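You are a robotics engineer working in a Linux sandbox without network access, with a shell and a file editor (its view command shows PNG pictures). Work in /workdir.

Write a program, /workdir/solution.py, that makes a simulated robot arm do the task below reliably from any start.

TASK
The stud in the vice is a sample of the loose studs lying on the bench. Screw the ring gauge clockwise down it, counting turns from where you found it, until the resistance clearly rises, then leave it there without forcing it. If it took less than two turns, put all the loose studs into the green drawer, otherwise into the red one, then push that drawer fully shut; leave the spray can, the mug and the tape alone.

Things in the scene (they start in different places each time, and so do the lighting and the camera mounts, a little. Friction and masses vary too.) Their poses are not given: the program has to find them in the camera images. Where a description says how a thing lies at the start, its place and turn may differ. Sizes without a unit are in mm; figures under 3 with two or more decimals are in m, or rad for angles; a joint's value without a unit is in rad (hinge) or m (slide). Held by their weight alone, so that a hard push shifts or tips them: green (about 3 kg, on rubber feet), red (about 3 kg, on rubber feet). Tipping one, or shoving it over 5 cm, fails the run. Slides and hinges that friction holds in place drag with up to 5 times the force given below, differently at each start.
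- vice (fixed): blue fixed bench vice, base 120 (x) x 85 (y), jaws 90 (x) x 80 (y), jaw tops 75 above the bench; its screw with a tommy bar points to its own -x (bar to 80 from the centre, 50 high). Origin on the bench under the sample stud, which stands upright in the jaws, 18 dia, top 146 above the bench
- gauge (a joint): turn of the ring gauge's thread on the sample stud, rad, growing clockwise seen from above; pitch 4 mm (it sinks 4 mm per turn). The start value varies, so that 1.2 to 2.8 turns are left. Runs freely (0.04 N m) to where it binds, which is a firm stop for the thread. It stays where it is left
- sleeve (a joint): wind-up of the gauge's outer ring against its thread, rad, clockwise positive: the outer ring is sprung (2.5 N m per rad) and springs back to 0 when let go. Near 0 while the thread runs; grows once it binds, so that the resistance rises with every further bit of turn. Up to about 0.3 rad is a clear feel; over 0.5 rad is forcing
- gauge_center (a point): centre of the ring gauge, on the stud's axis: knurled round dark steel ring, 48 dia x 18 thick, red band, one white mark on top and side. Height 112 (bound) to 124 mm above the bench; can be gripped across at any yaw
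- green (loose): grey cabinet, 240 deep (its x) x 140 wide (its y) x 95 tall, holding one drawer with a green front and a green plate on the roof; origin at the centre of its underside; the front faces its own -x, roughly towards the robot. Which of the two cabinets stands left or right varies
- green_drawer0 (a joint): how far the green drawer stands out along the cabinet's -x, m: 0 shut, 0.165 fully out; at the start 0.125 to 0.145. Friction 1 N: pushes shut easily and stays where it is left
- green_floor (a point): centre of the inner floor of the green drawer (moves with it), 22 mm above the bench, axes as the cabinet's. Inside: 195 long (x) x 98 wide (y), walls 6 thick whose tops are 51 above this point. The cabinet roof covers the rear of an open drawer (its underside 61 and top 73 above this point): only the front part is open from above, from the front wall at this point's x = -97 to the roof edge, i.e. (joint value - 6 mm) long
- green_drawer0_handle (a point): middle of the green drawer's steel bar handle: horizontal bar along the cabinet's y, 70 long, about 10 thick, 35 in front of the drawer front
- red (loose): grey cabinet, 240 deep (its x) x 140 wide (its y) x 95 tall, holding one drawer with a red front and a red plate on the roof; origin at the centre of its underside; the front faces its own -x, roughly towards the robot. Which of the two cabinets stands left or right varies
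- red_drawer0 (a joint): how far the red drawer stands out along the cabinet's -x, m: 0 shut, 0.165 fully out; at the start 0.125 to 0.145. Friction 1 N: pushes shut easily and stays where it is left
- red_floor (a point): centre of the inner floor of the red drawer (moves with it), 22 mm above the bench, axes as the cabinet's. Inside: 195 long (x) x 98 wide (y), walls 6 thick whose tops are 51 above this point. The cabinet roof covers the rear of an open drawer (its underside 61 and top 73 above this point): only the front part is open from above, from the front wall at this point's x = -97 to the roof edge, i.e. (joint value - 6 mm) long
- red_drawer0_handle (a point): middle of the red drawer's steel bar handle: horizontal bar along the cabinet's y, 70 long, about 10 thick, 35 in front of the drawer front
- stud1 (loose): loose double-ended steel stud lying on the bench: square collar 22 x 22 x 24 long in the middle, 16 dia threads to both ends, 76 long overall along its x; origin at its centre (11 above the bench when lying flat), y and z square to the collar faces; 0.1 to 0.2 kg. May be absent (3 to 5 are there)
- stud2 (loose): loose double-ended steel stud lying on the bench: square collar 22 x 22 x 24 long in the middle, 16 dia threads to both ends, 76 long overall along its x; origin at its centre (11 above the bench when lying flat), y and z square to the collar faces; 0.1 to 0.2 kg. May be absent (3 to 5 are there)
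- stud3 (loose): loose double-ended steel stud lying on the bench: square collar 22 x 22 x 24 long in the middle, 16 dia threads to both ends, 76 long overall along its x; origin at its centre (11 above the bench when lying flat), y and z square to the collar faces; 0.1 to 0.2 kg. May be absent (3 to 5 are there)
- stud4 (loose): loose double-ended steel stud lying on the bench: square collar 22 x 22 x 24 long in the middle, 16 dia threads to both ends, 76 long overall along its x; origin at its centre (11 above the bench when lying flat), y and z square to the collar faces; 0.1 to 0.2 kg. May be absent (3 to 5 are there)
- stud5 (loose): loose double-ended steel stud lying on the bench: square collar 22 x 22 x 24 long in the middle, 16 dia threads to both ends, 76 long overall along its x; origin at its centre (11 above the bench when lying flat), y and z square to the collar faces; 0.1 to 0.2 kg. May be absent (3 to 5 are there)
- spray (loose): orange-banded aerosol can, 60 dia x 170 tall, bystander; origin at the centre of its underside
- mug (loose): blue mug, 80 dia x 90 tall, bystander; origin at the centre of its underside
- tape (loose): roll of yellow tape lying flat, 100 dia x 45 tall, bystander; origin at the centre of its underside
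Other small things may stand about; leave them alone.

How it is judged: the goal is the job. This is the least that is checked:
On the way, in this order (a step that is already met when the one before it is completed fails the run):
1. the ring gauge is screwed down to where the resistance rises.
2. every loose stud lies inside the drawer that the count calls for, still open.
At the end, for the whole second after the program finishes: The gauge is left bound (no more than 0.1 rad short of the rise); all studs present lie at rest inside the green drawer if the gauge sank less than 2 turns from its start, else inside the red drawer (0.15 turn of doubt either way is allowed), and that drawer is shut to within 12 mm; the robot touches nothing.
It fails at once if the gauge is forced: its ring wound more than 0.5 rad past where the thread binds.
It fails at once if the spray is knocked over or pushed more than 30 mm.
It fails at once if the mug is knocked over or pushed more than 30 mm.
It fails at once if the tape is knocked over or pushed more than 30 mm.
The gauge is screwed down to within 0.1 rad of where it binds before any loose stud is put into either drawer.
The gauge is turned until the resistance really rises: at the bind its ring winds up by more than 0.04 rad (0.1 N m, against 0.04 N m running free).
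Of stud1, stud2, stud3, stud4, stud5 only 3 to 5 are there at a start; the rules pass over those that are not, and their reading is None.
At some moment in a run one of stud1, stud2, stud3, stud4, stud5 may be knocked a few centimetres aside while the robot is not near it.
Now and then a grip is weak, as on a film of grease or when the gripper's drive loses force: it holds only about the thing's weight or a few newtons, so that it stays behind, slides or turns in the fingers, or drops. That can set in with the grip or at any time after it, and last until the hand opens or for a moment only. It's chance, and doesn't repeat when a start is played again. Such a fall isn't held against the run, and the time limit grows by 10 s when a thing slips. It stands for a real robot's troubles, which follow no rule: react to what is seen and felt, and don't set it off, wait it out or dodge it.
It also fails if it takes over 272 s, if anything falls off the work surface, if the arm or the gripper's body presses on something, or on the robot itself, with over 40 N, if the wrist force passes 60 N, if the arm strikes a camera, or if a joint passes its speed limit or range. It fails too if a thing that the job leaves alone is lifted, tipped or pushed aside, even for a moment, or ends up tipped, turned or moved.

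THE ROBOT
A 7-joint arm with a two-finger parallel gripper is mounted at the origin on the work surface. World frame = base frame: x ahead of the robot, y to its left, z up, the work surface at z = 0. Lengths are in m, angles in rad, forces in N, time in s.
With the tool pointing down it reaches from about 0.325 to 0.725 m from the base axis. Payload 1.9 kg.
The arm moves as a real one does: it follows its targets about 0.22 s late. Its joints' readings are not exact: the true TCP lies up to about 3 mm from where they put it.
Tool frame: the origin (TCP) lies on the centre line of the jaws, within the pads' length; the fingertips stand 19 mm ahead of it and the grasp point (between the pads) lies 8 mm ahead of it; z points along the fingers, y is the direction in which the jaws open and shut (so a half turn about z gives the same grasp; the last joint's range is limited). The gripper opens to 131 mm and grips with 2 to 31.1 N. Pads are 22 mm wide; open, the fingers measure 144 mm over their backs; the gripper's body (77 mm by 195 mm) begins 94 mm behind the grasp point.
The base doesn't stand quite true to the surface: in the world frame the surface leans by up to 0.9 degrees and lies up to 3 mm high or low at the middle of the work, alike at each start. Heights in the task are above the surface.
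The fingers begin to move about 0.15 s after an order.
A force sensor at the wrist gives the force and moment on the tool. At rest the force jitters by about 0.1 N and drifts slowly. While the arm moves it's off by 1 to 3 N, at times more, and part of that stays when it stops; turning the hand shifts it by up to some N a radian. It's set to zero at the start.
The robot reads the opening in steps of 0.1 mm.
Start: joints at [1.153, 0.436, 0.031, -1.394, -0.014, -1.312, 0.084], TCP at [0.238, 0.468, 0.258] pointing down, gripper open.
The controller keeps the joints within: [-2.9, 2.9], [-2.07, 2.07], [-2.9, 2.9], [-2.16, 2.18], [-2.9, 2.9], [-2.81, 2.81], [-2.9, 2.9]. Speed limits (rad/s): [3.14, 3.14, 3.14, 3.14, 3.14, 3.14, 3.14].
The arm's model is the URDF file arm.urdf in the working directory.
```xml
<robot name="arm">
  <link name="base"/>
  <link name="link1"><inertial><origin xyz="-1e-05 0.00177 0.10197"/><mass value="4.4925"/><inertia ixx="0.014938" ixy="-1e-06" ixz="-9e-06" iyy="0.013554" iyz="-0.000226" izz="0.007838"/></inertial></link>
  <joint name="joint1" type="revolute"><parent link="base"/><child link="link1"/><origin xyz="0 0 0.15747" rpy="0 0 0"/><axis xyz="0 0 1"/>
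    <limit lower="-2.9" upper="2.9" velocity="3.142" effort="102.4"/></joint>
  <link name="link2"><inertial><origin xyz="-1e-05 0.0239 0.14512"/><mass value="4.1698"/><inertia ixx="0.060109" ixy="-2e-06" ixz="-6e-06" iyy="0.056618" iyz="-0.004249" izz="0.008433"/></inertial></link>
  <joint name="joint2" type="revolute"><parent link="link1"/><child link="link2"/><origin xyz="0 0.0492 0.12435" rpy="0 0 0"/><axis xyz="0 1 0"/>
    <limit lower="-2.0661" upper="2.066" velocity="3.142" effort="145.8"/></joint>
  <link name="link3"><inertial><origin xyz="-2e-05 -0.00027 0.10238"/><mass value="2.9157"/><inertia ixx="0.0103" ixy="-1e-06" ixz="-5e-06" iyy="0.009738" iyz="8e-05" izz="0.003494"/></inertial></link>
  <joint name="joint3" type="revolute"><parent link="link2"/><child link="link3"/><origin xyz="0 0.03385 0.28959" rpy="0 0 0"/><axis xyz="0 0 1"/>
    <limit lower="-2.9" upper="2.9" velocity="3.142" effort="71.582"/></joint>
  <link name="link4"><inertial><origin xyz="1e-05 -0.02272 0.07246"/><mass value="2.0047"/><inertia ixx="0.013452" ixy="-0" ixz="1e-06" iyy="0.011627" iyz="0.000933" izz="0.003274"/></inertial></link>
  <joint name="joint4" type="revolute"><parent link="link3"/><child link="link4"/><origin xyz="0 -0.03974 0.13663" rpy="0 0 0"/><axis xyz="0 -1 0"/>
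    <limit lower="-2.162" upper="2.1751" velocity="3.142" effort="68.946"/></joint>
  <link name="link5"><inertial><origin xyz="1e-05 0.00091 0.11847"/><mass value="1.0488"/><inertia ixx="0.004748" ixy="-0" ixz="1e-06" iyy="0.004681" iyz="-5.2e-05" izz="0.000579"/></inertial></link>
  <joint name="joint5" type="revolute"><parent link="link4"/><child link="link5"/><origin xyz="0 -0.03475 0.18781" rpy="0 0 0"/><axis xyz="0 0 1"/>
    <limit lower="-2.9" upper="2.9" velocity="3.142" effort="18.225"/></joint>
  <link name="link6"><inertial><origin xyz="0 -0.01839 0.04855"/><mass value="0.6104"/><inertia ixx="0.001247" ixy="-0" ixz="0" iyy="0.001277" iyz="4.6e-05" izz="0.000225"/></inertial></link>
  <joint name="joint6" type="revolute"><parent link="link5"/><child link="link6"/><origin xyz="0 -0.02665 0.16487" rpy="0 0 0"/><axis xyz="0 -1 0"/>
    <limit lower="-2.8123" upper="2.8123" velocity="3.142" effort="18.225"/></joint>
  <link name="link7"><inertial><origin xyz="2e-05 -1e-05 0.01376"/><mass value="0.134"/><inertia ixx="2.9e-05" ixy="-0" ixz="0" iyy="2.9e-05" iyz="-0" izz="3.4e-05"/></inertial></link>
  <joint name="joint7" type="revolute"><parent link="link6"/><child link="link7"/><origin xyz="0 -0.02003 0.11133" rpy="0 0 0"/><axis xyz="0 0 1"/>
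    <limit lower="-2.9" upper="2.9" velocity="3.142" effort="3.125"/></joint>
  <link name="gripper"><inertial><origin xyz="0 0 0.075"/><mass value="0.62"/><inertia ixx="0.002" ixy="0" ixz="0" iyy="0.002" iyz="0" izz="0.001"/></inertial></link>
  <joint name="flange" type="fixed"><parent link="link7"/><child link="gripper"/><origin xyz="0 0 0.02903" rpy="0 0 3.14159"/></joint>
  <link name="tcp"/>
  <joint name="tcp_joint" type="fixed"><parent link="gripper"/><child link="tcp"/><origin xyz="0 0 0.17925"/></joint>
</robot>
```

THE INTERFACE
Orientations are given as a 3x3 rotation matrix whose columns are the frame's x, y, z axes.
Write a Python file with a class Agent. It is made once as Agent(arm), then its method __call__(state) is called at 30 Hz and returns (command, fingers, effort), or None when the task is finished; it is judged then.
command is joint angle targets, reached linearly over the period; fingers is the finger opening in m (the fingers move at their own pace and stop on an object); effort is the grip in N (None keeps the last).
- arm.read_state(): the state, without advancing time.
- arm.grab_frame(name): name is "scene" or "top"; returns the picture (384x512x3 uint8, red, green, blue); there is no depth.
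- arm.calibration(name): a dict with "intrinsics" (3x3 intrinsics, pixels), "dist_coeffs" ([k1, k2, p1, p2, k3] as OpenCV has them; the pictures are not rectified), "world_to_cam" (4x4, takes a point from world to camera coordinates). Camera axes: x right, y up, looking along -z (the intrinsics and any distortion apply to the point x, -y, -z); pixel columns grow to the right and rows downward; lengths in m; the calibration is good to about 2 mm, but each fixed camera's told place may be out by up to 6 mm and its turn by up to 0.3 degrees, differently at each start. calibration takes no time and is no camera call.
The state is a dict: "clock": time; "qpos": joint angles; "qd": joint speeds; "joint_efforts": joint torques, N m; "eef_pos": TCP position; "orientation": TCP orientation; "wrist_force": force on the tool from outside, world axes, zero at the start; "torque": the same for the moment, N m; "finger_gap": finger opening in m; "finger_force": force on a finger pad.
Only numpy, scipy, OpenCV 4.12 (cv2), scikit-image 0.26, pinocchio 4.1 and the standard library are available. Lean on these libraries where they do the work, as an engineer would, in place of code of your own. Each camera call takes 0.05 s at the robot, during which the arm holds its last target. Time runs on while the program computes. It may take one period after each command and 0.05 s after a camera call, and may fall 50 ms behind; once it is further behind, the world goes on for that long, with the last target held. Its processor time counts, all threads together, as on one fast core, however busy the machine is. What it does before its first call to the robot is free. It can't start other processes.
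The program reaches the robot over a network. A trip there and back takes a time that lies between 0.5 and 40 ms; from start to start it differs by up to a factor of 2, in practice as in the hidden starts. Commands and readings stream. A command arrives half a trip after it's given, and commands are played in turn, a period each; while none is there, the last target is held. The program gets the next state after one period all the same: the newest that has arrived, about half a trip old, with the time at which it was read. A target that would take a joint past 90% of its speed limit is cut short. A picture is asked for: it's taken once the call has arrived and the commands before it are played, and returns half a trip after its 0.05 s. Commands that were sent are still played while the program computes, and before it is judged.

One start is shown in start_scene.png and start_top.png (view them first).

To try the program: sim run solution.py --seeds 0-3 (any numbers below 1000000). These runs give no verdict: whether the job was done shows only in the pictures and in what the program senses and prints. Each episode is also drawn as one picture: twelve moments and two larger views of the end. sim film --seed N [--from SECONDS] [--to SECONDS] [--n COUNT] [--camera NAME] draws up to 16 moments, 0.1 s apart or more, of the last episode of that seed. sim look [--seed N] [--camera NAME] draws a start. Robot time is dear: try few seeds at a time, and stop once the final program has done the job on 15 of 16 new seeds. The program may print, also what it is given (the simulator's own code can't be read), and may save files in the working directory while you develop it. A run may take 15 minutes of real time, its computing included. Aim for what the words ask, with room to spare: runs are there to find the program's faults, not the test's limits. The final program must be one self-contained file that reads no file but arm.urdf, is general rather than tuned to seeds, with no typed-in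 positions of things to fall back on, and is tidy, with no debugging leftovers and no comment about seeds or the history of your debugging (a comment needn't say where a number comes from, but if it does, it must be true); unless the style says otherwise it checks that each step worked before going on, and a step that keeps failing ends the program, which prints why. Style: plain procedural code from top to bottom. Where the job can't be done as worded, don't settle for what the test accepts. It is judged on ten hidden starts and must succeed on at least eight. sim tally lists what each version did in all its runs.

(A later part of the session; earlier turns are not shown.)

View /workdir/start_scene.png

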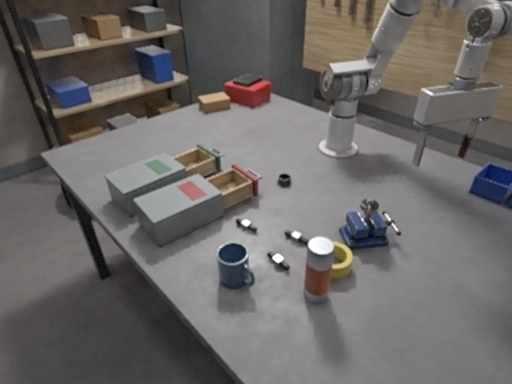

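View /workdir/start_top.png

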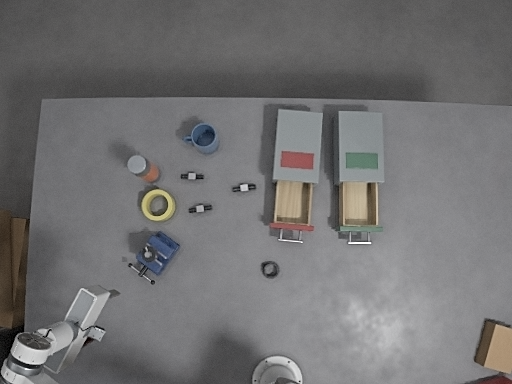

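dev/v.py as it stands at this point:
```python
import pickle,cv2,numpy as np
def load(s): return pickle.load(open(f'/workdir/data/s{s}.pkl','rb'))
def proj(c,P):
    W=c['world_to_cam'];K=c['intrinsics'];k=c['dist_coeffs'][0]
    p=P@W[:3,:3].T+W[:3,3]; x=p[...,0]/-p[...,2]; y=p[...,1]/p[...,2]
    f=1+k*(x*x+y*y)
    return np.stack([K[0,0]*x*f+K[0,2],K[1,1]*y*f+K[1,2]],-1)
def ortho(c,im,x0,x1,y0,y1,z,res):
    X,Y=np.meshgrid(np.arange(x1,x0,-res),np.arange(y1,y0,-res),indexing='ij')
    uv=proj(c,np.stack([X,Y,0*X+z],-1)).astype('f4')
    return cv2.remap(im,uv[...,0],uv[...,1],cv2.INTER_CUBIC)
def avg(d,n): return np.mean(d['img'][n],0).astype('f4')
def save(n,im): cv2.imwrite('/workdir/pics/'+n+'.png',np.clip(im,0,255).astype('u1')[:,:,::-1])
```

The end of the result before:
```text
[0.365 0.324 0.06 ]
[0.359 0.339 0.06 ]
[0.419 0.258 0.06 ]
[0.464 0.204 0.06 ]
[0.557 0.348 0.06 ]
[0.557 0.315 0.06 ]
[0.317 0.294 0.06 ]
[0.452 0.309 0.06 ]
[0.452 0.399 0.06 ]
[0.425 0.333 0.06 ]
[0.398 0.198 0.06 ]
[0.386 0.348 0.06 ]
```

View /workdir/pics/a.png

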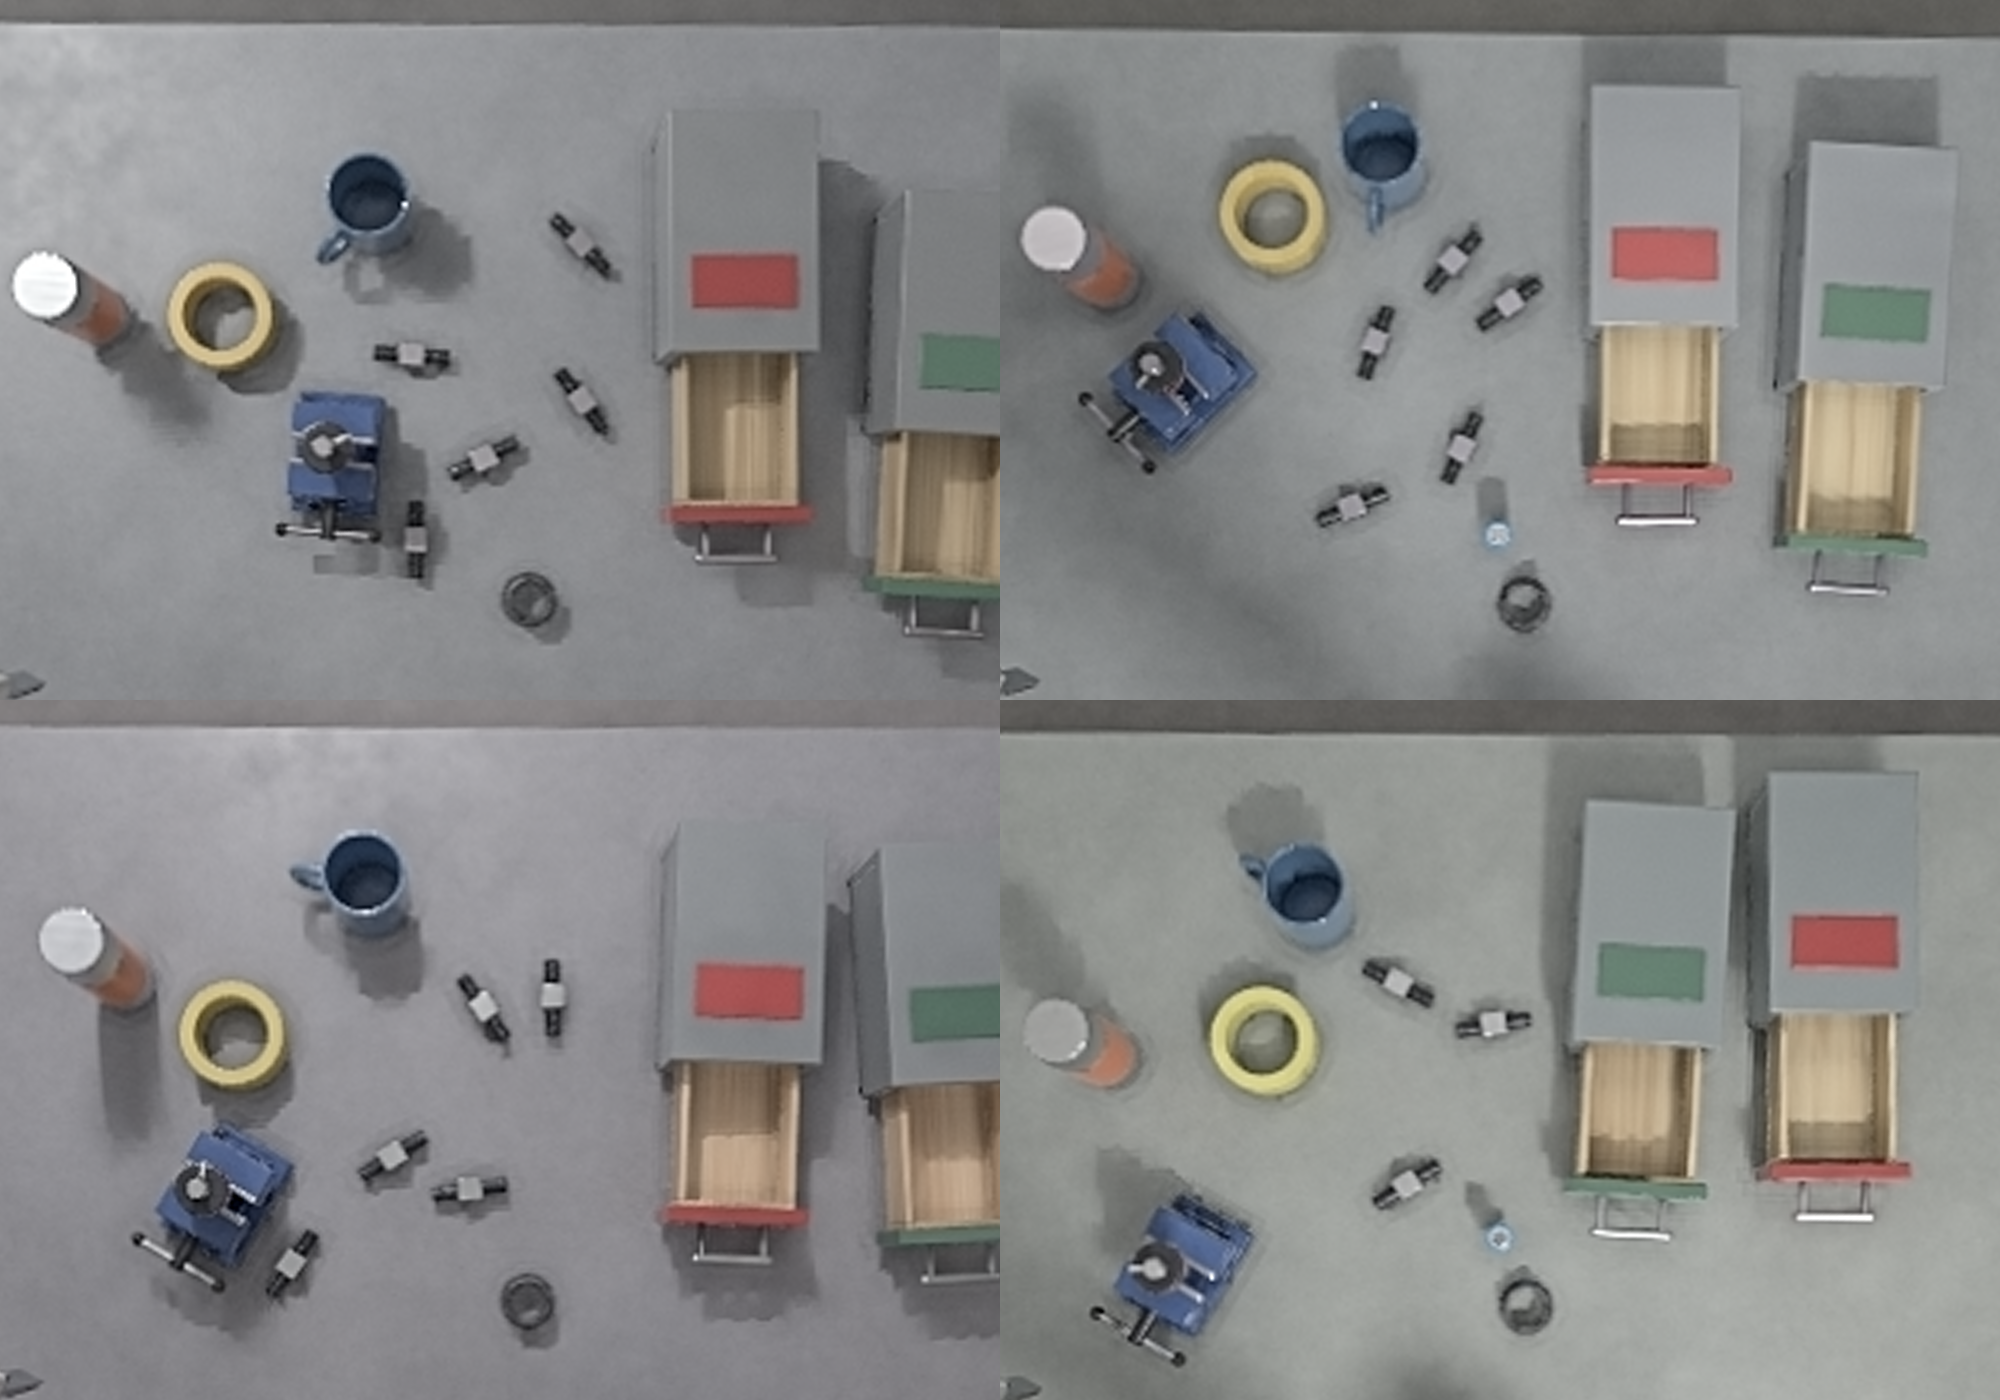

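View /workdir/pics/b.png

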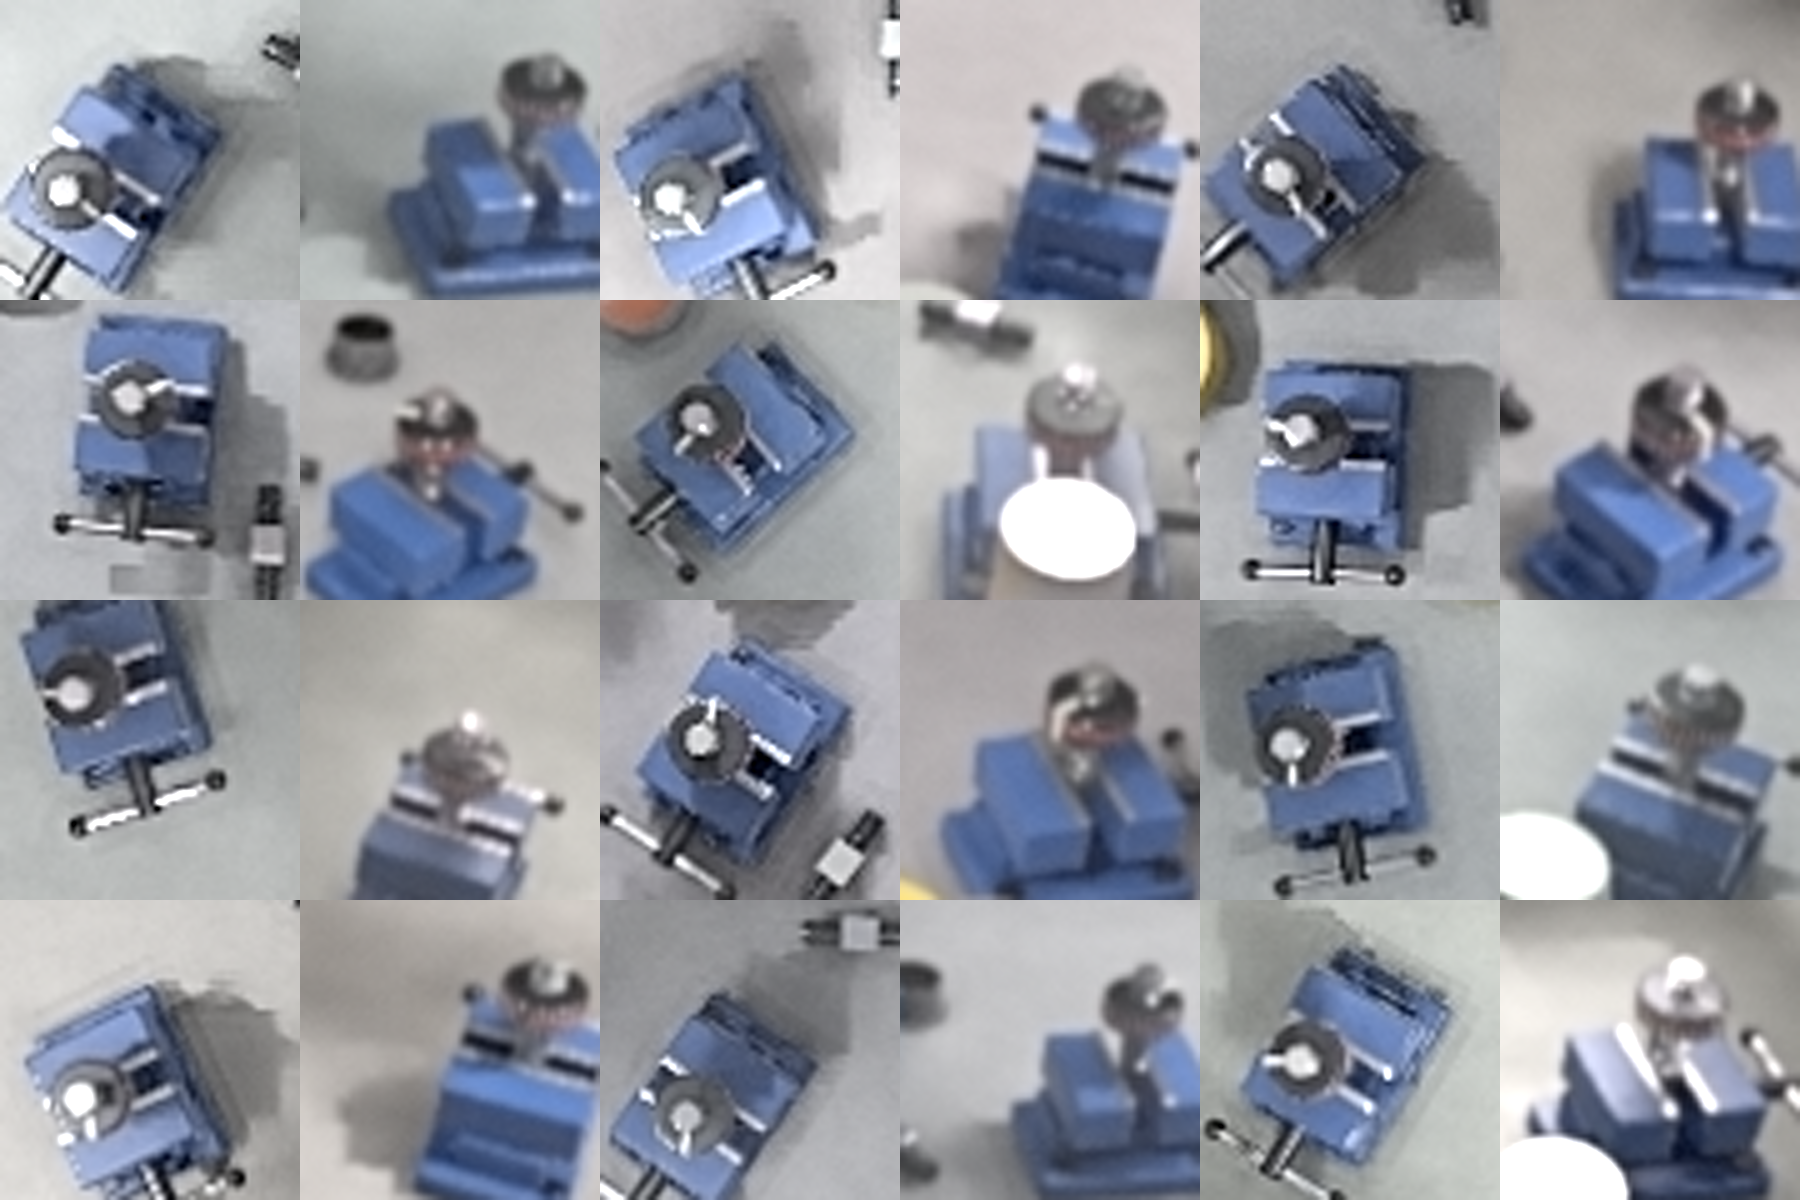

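```bash
cd /workdir; cat > dev/exp1.py <<'E'
import numpy as np, pickle, pinocchio as pin
from scipy.spatial.transform import Rotation as Rot
M=pin.buildModelFromUrdf('arm.urdf');Dt=M.createData();F=M.getFrameId('tcp')
def RR(yaw,tilt=0): return (Rot.from_euler('z',yaw)*Rot.from_euler('x',np.pi)*Rot.from_euler('y',tilt)).as_matrix()
def ik(q,p,R):
    q=q.copy()
    for _ in range(10):
        J=pin.computeFrameJacobian(M,Dt,q,F,pin.LOCAL_WORLD_ALIGNED);pin.framesForwardKinematics(M,Dt,q);T=Dt.oMf[F]
        e=np.r_[p-T.translation,pin.log3(R@T.rotation.T)]
        if np.abs(e).max()<1e-6:break
        J[:,2]=0;q+=J.T@np.linalg.solve(J@J.T+1e-6*np.eye(6),e)
    return q
class Agent:
    def __init__(s,arm): s.arm=arm;s.g=None;s.log=[];s.tag='';s.ims={}
    def __call__(s,st):
        s.st=st
        if s.g is None:
            s.q=st['qpos'].copy();s.x=np.r_[st['eef_pos'],np.arctan2(st['orientation'][1,0],st['orientation'][0,0]),0];s.f=.13;s.e=10;s.g=s.run()
        try: next(s.g)
        except StopIteration:
            pickle.dump((s.log,s.ims),open('data/exp.pkl','wb'));return None
        s.q=ik(s.q,s.x[:3],RR(*s.x[3:]));s.log.append(dict(st,x=s.x.copy(),q=s.q.copy(),tag=s.tag,f=s.f))
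        return s.q,s.f,s.e
    def mv(s,x,T,w=.6):
        a=s.x.copy();x=np.array(x,float);n=int(T*30)
        for i in range(1,n+1):
            u=i/n;s.x=a+(x-a)*(u**3*(10-15*u+6*u*u));yield
        yield from s.wait(w)
    def wait(s,w):
        for i in range(int(w*30)): yield
    def snap(s,n): s.ims[n]={c:np.mean([s.arm.grab_frame(c) for _ in range(3)],0) for c in('top','scene')};s.ims[n]['st']=s.st
    def run(s):
        s.tag='move'
        yield from s.mv([.55,.45,.38,1.1,0],2);s.snap('a')
        yield from s.mv([.55,.45,.38,2.2,0],1.5);s.snap('b')
        s.tag='close';s.f=0.04;yield from s.wait(1.5);s.snap('c')
        yield from s.mv([.55,.45,.38,.6,0],1.5);s.snap('d')
        s.f=0
        s.tag='spin0';yield from s.mv([.45,.35,.3,3.2,0],3)
        s.tag='spin'
        for i in range(150): s.x[3]-=1/30;yield
        yield from s.wait(1)
        for k,(x,y) in enumerate([(.3,.5),(.68,.14),(.35,.15),(.33,-.3)]):
            s.tag='go';yield from s.mv([x,y,.25,np.arctan2(y,x),0],2,0);yield from s.mv([x,y,.019+.015,np.arctan2(y,x),0],1.5)
            s.tag='touch%d'%k;f0=s.st['wrist_force'][2]
            while s.st['wrist_force'][2]-f0<3 and s.x[2]>0: s.x[2]-=.008/30;yield
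            yield from s.wait(.7)
            yield from s.mv(s.x+[0,0,.23,0,0],1.5,0)
E
sim run dev/exp1.py --seeds 2; cat > dev/plot.py <<'E'
import cv2,numpy as np
def plot(name,t,series,W=1500,H=200):
    out=[]
    for lab,Y in series:
        Y=np.array(Y,float).reshape(len(t),-1);im=np.full((H,W,3),255,'u1');lo,hi=Y.min(),Y.max()+1e-9
        X=((np.array(t)-t[0])/(t[-1]-t[0])*(W-1))
        for s in range(int(t[0])+1,int(t[-1])+1):
            x=int((s-t[0])/(t[-1]-t[0])*(W-1));cv2.line(im,(x,0),(x,H),(235,)*3 if s%5 else (190,)*3)
            if s%5==0:cv2.putText(im,str(s),(x,H-3),0,.4,(0,0,0))
        if lo<0<hi: y=int(H-6+lo/(hi-lo)*(H-12));cv2.line(im,(0,y),(W,y),(190,)*3)
        for j in range(Y.shape[1]):
            cv2.polylines(im,[np.c_[X,H-6-(Y[:,j]-lo)/(hi-lo)*(H-12)].astype('i4')],False,[(0,0,255),(0,160,0),(255,0,0),(0,0,0)][j%4],1,cv2.LINE_AA)
        cv2.putText(im,f'{lab} [{lo:.4g},{hi:.4g}]',(5,15),0,.55,(0,0,0));im[-1]=0;out.append(im)
    cv2.imwrite('/workdir/pics/'+name+'.png',np.vstack(out))
E
cat > dev/a1.py <<'E'
from v import *;from plot import plot
L,I=pickle.load(open('../data/exp.pkl','rb'));g=lambda k:np.array([l[k] for l in L])
plot('a',g('clock'),[('pos',g('eef_pos')),('err',np.clip(g('eef_pos')-g('x')[:,:3],-.004,.004)),('F',g('wrist_force')),('T',g('torque')),('q7',np.c_[g('qpos')[:,6],g('q')[:,6]]),('eff7',g('joint_efforts')[:,6]),('gap',np.c_[g('finger_gap'),g('f')])])
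for k in range(4):
    A=[l for l in L if l['tag']=='touch%d'%k];print(k)
    f0=A[0]['wrist_force'][2];i=[j for j,l in enumerate(A) if l['wrist_force'][2]-f0>3][0]
    for l in A[i-4:i+22:2]:print(round(l['clock'],3),(l['x'][2]*1e3-19).round(2),(l['eef_pos'][2]*1e3-19).round(2),l['wrist_force'].round(1))
save('b',np.vstack([np.hstack([cv2.resize(I[n]['scene'][0:200,200:450],None,fx=2,fy=2,interpolation=cv2.INTER_CUBIC) for n in 'abcd']),np.hstack([cv2.resize(I[n]['top'][50:250,0:250],None,fx=2,fy=2,interpolation=cv2.INTER_CUBIC) for n in 'abcd'])]))
E
cd dev; python3 a1.py
```

View /workdir/pics/a.png

View /workdir/pics/b.png

```text
seed 2: stopped at 2.34 s: the arm or the gripper's body pressed on something with over 40 N (2.34 s)
  peaks (forces smoothed over 0.04 s; joint_speed as a share of its limit): {'wrist_N': 43.18, 'joint_speed': 0.89}
seed 2 drawn, picture: /workdir/pics/film_15_2.png
1 run
Traceback (most recent call last):
  File "/workdir/dev/a1.py", line 2, in <module>
    L,I=pickle.load(open('../data/exp.pkl','rb'));g=lambda k:np.array([l[k] for l in L])
                    ~~~~^^^^^^^^^^^^^^^^^^^^^^^^
FileNotFoundError: [Errno 2] No such file or directory: '../data/exp.pkl'
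```

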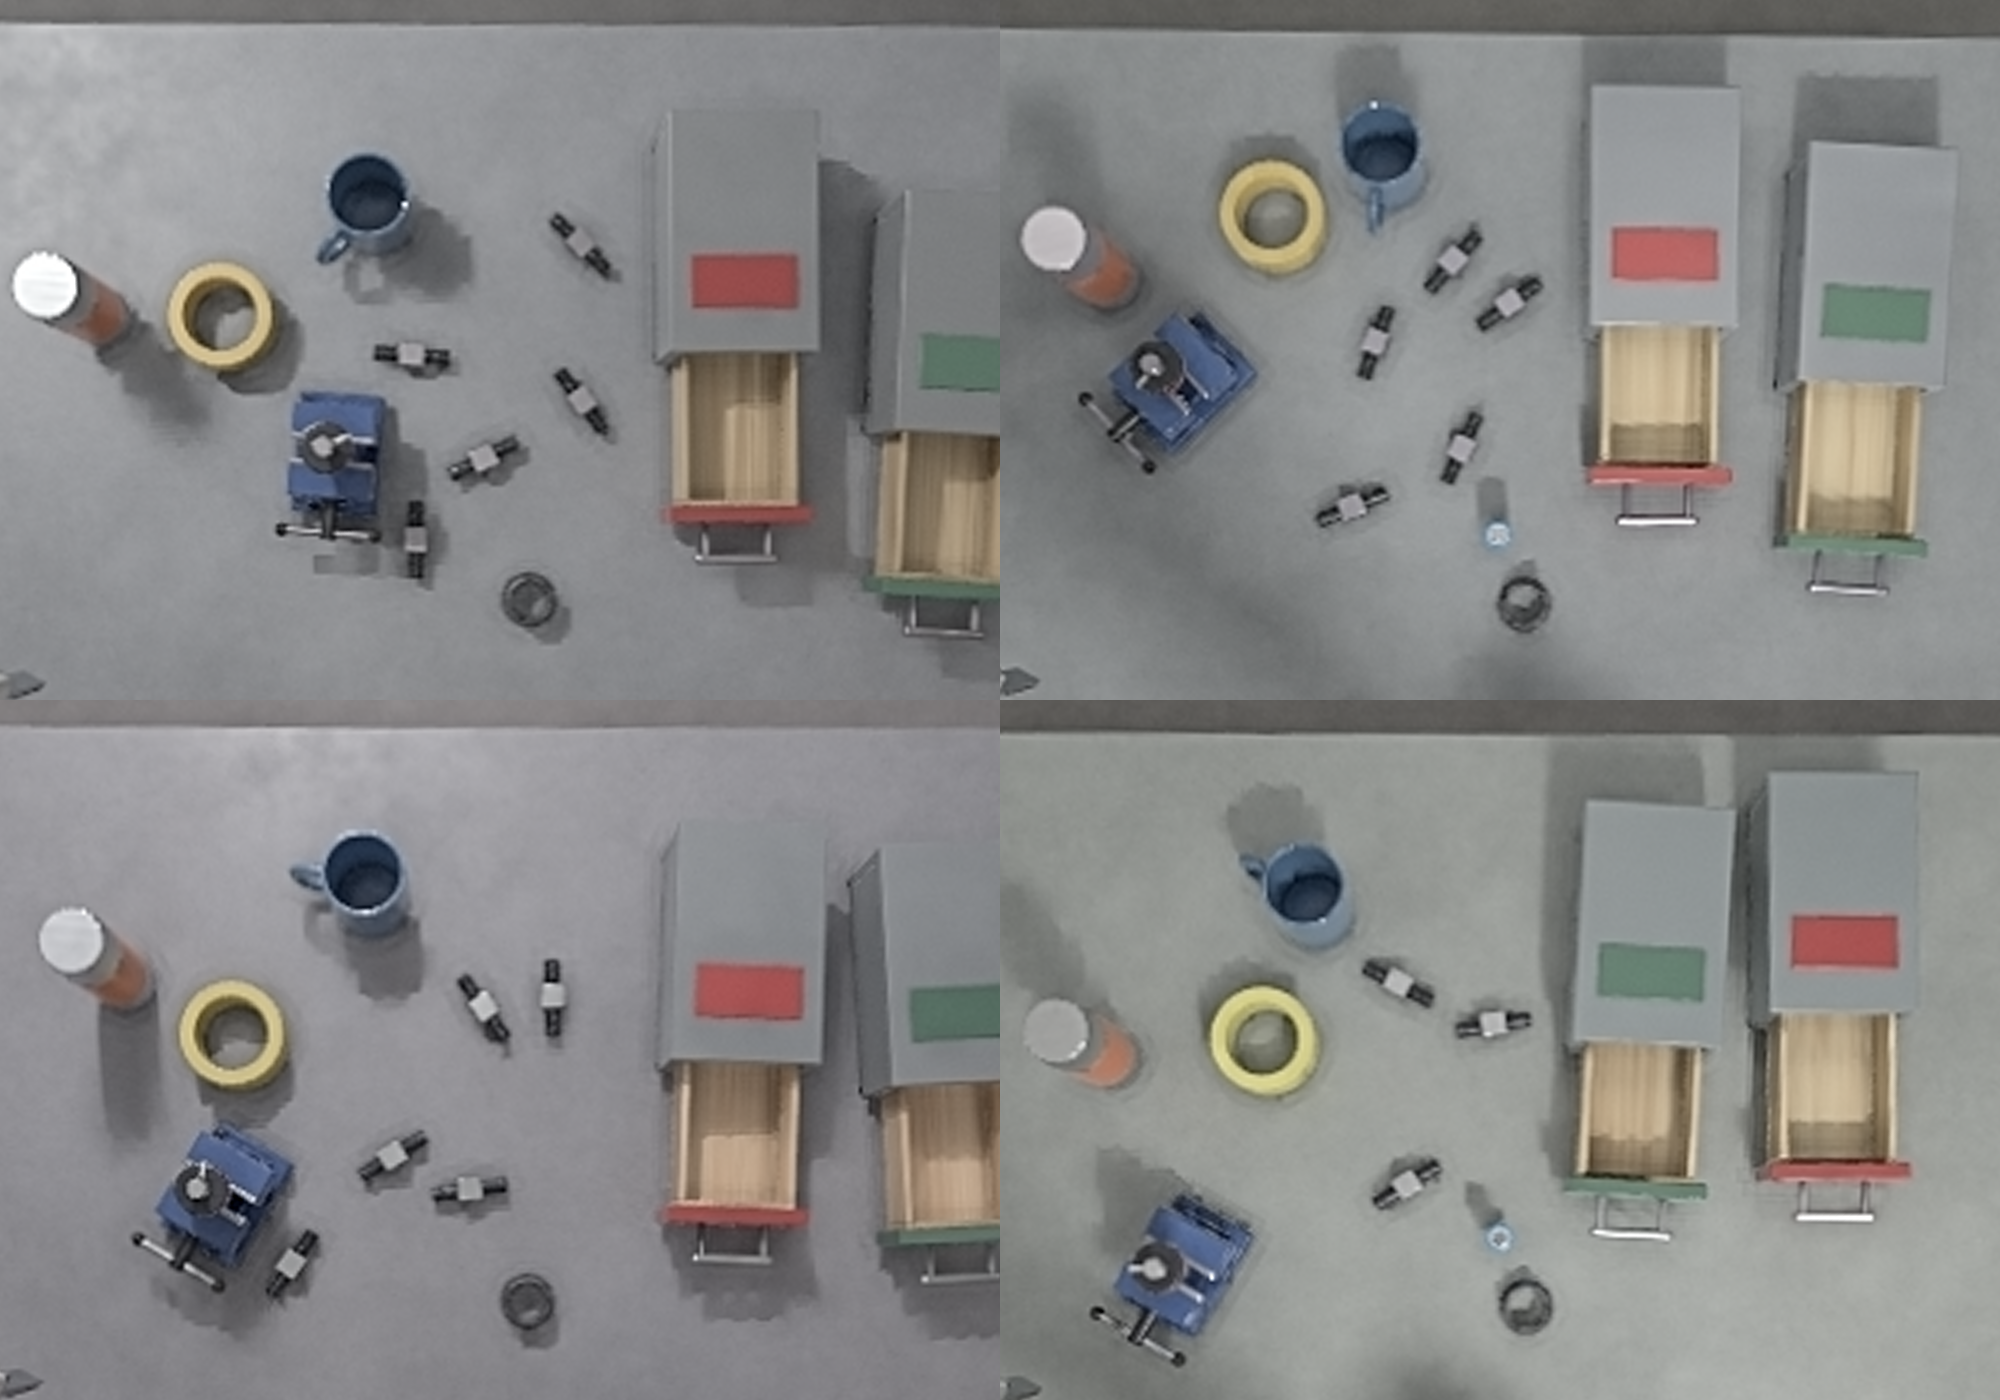

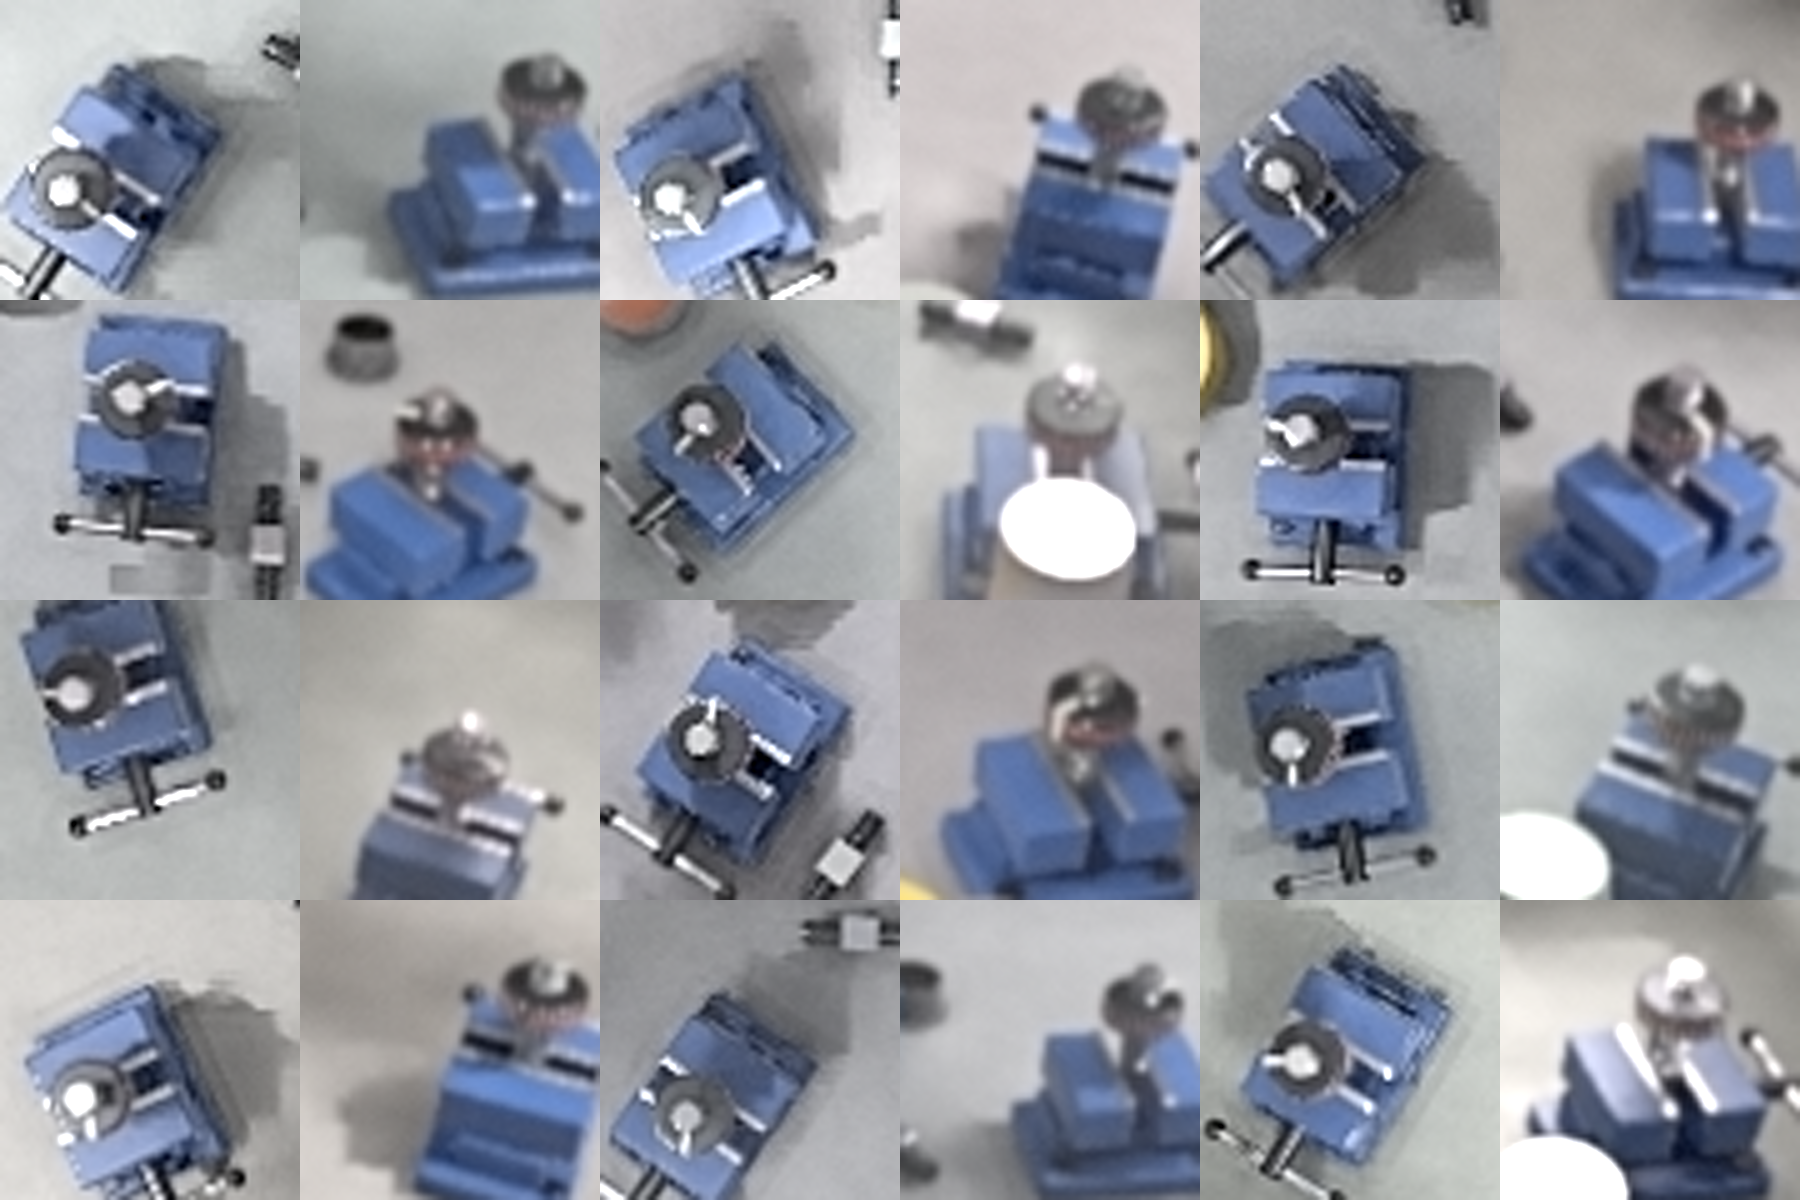

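```bash
cd /workdir; cat > dev/r.py <<'E'
import sys;sys.path.insert(0,'dev')
from exp1 import *
q0=np.array([1.153, 0.436, 0.031, -1.394, -0.014, -1.312, 0.084])
def fk(q): pin.framesForwardKinematics(M,Dt,q);return Dt.oMf[F].translation.copy()
d=np.array([np.cos(1.1),np.sin(1.1)])
for z in (.02,.1,.15,.2,.25,.3,.38):
    res=[]
    for sg in(-1,1):
        q=ik(q0,np.r_[.525*d,z],RR(1.1));r=.525
        while 1:
            p=np.r_[(r+sg*.005)*d,z];qq=ik(q,p,RR(1.1))
            if np.linalg.norm(fk(qq)-p)>1e-4 or qq[3]<-2.15 or qq[3]>-.25:break
            q=qq;r+=sg*.005
        res+=[round(r,3),q.round(2)]
    print(z,*res)
E
python3 dev/r.py
```

```text
0.02 0.38 [ 1.18  0.52  0.03 -2.14 -0.03 -0.49  0.13] 0.77 [ 1.15  1.36  0.03 -0.29 -0.03 -1.49  0.05]
0.1 0.355 [ 1.18  0.29  0.03 -2.15 -0.01 -0.7   0.12] 0.76 [ 1.15  1.26  0.03 -0.29 -0.03 -1.6   0.05]
0.15 0.335 [ 1.19  0.15  0.03 -2.14 -0.01 -0.85  0.12] 0.75 [ 1.15  1.2   0.03 -0.27 -0.03 -1.67  0.06]
0.2 0.3 [ 1.2  -0.01  0.03 -2.14  0.   -1.01  0.13] 0.735 [ 1.15  1.13  0.03 -0.29 -0.03 -1.73  0.06]
0.25 0.25 [ 1.22 -0.2   0.03 -2.15  0.01 -1.19  0.14] 0.715 [ 1.15  1.04  0.03 -0.32 -0.03 -1.78  0.06]
0.3 0.175 [ 1.27 -0.44  0.03 -2.15  0.01 -1.43  0.19] 0.695 [ 1.15  0.99  0.03 -0.28 -0.03 -1.87  0.06]
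0.38 0.03 [ 2.33 -0.85  0.03 -2.03  0.03 -1.96  1.26] 0.65 [ 1.15  0.87  0.03 -0.28 -0.03 -1.99  0.06]
```

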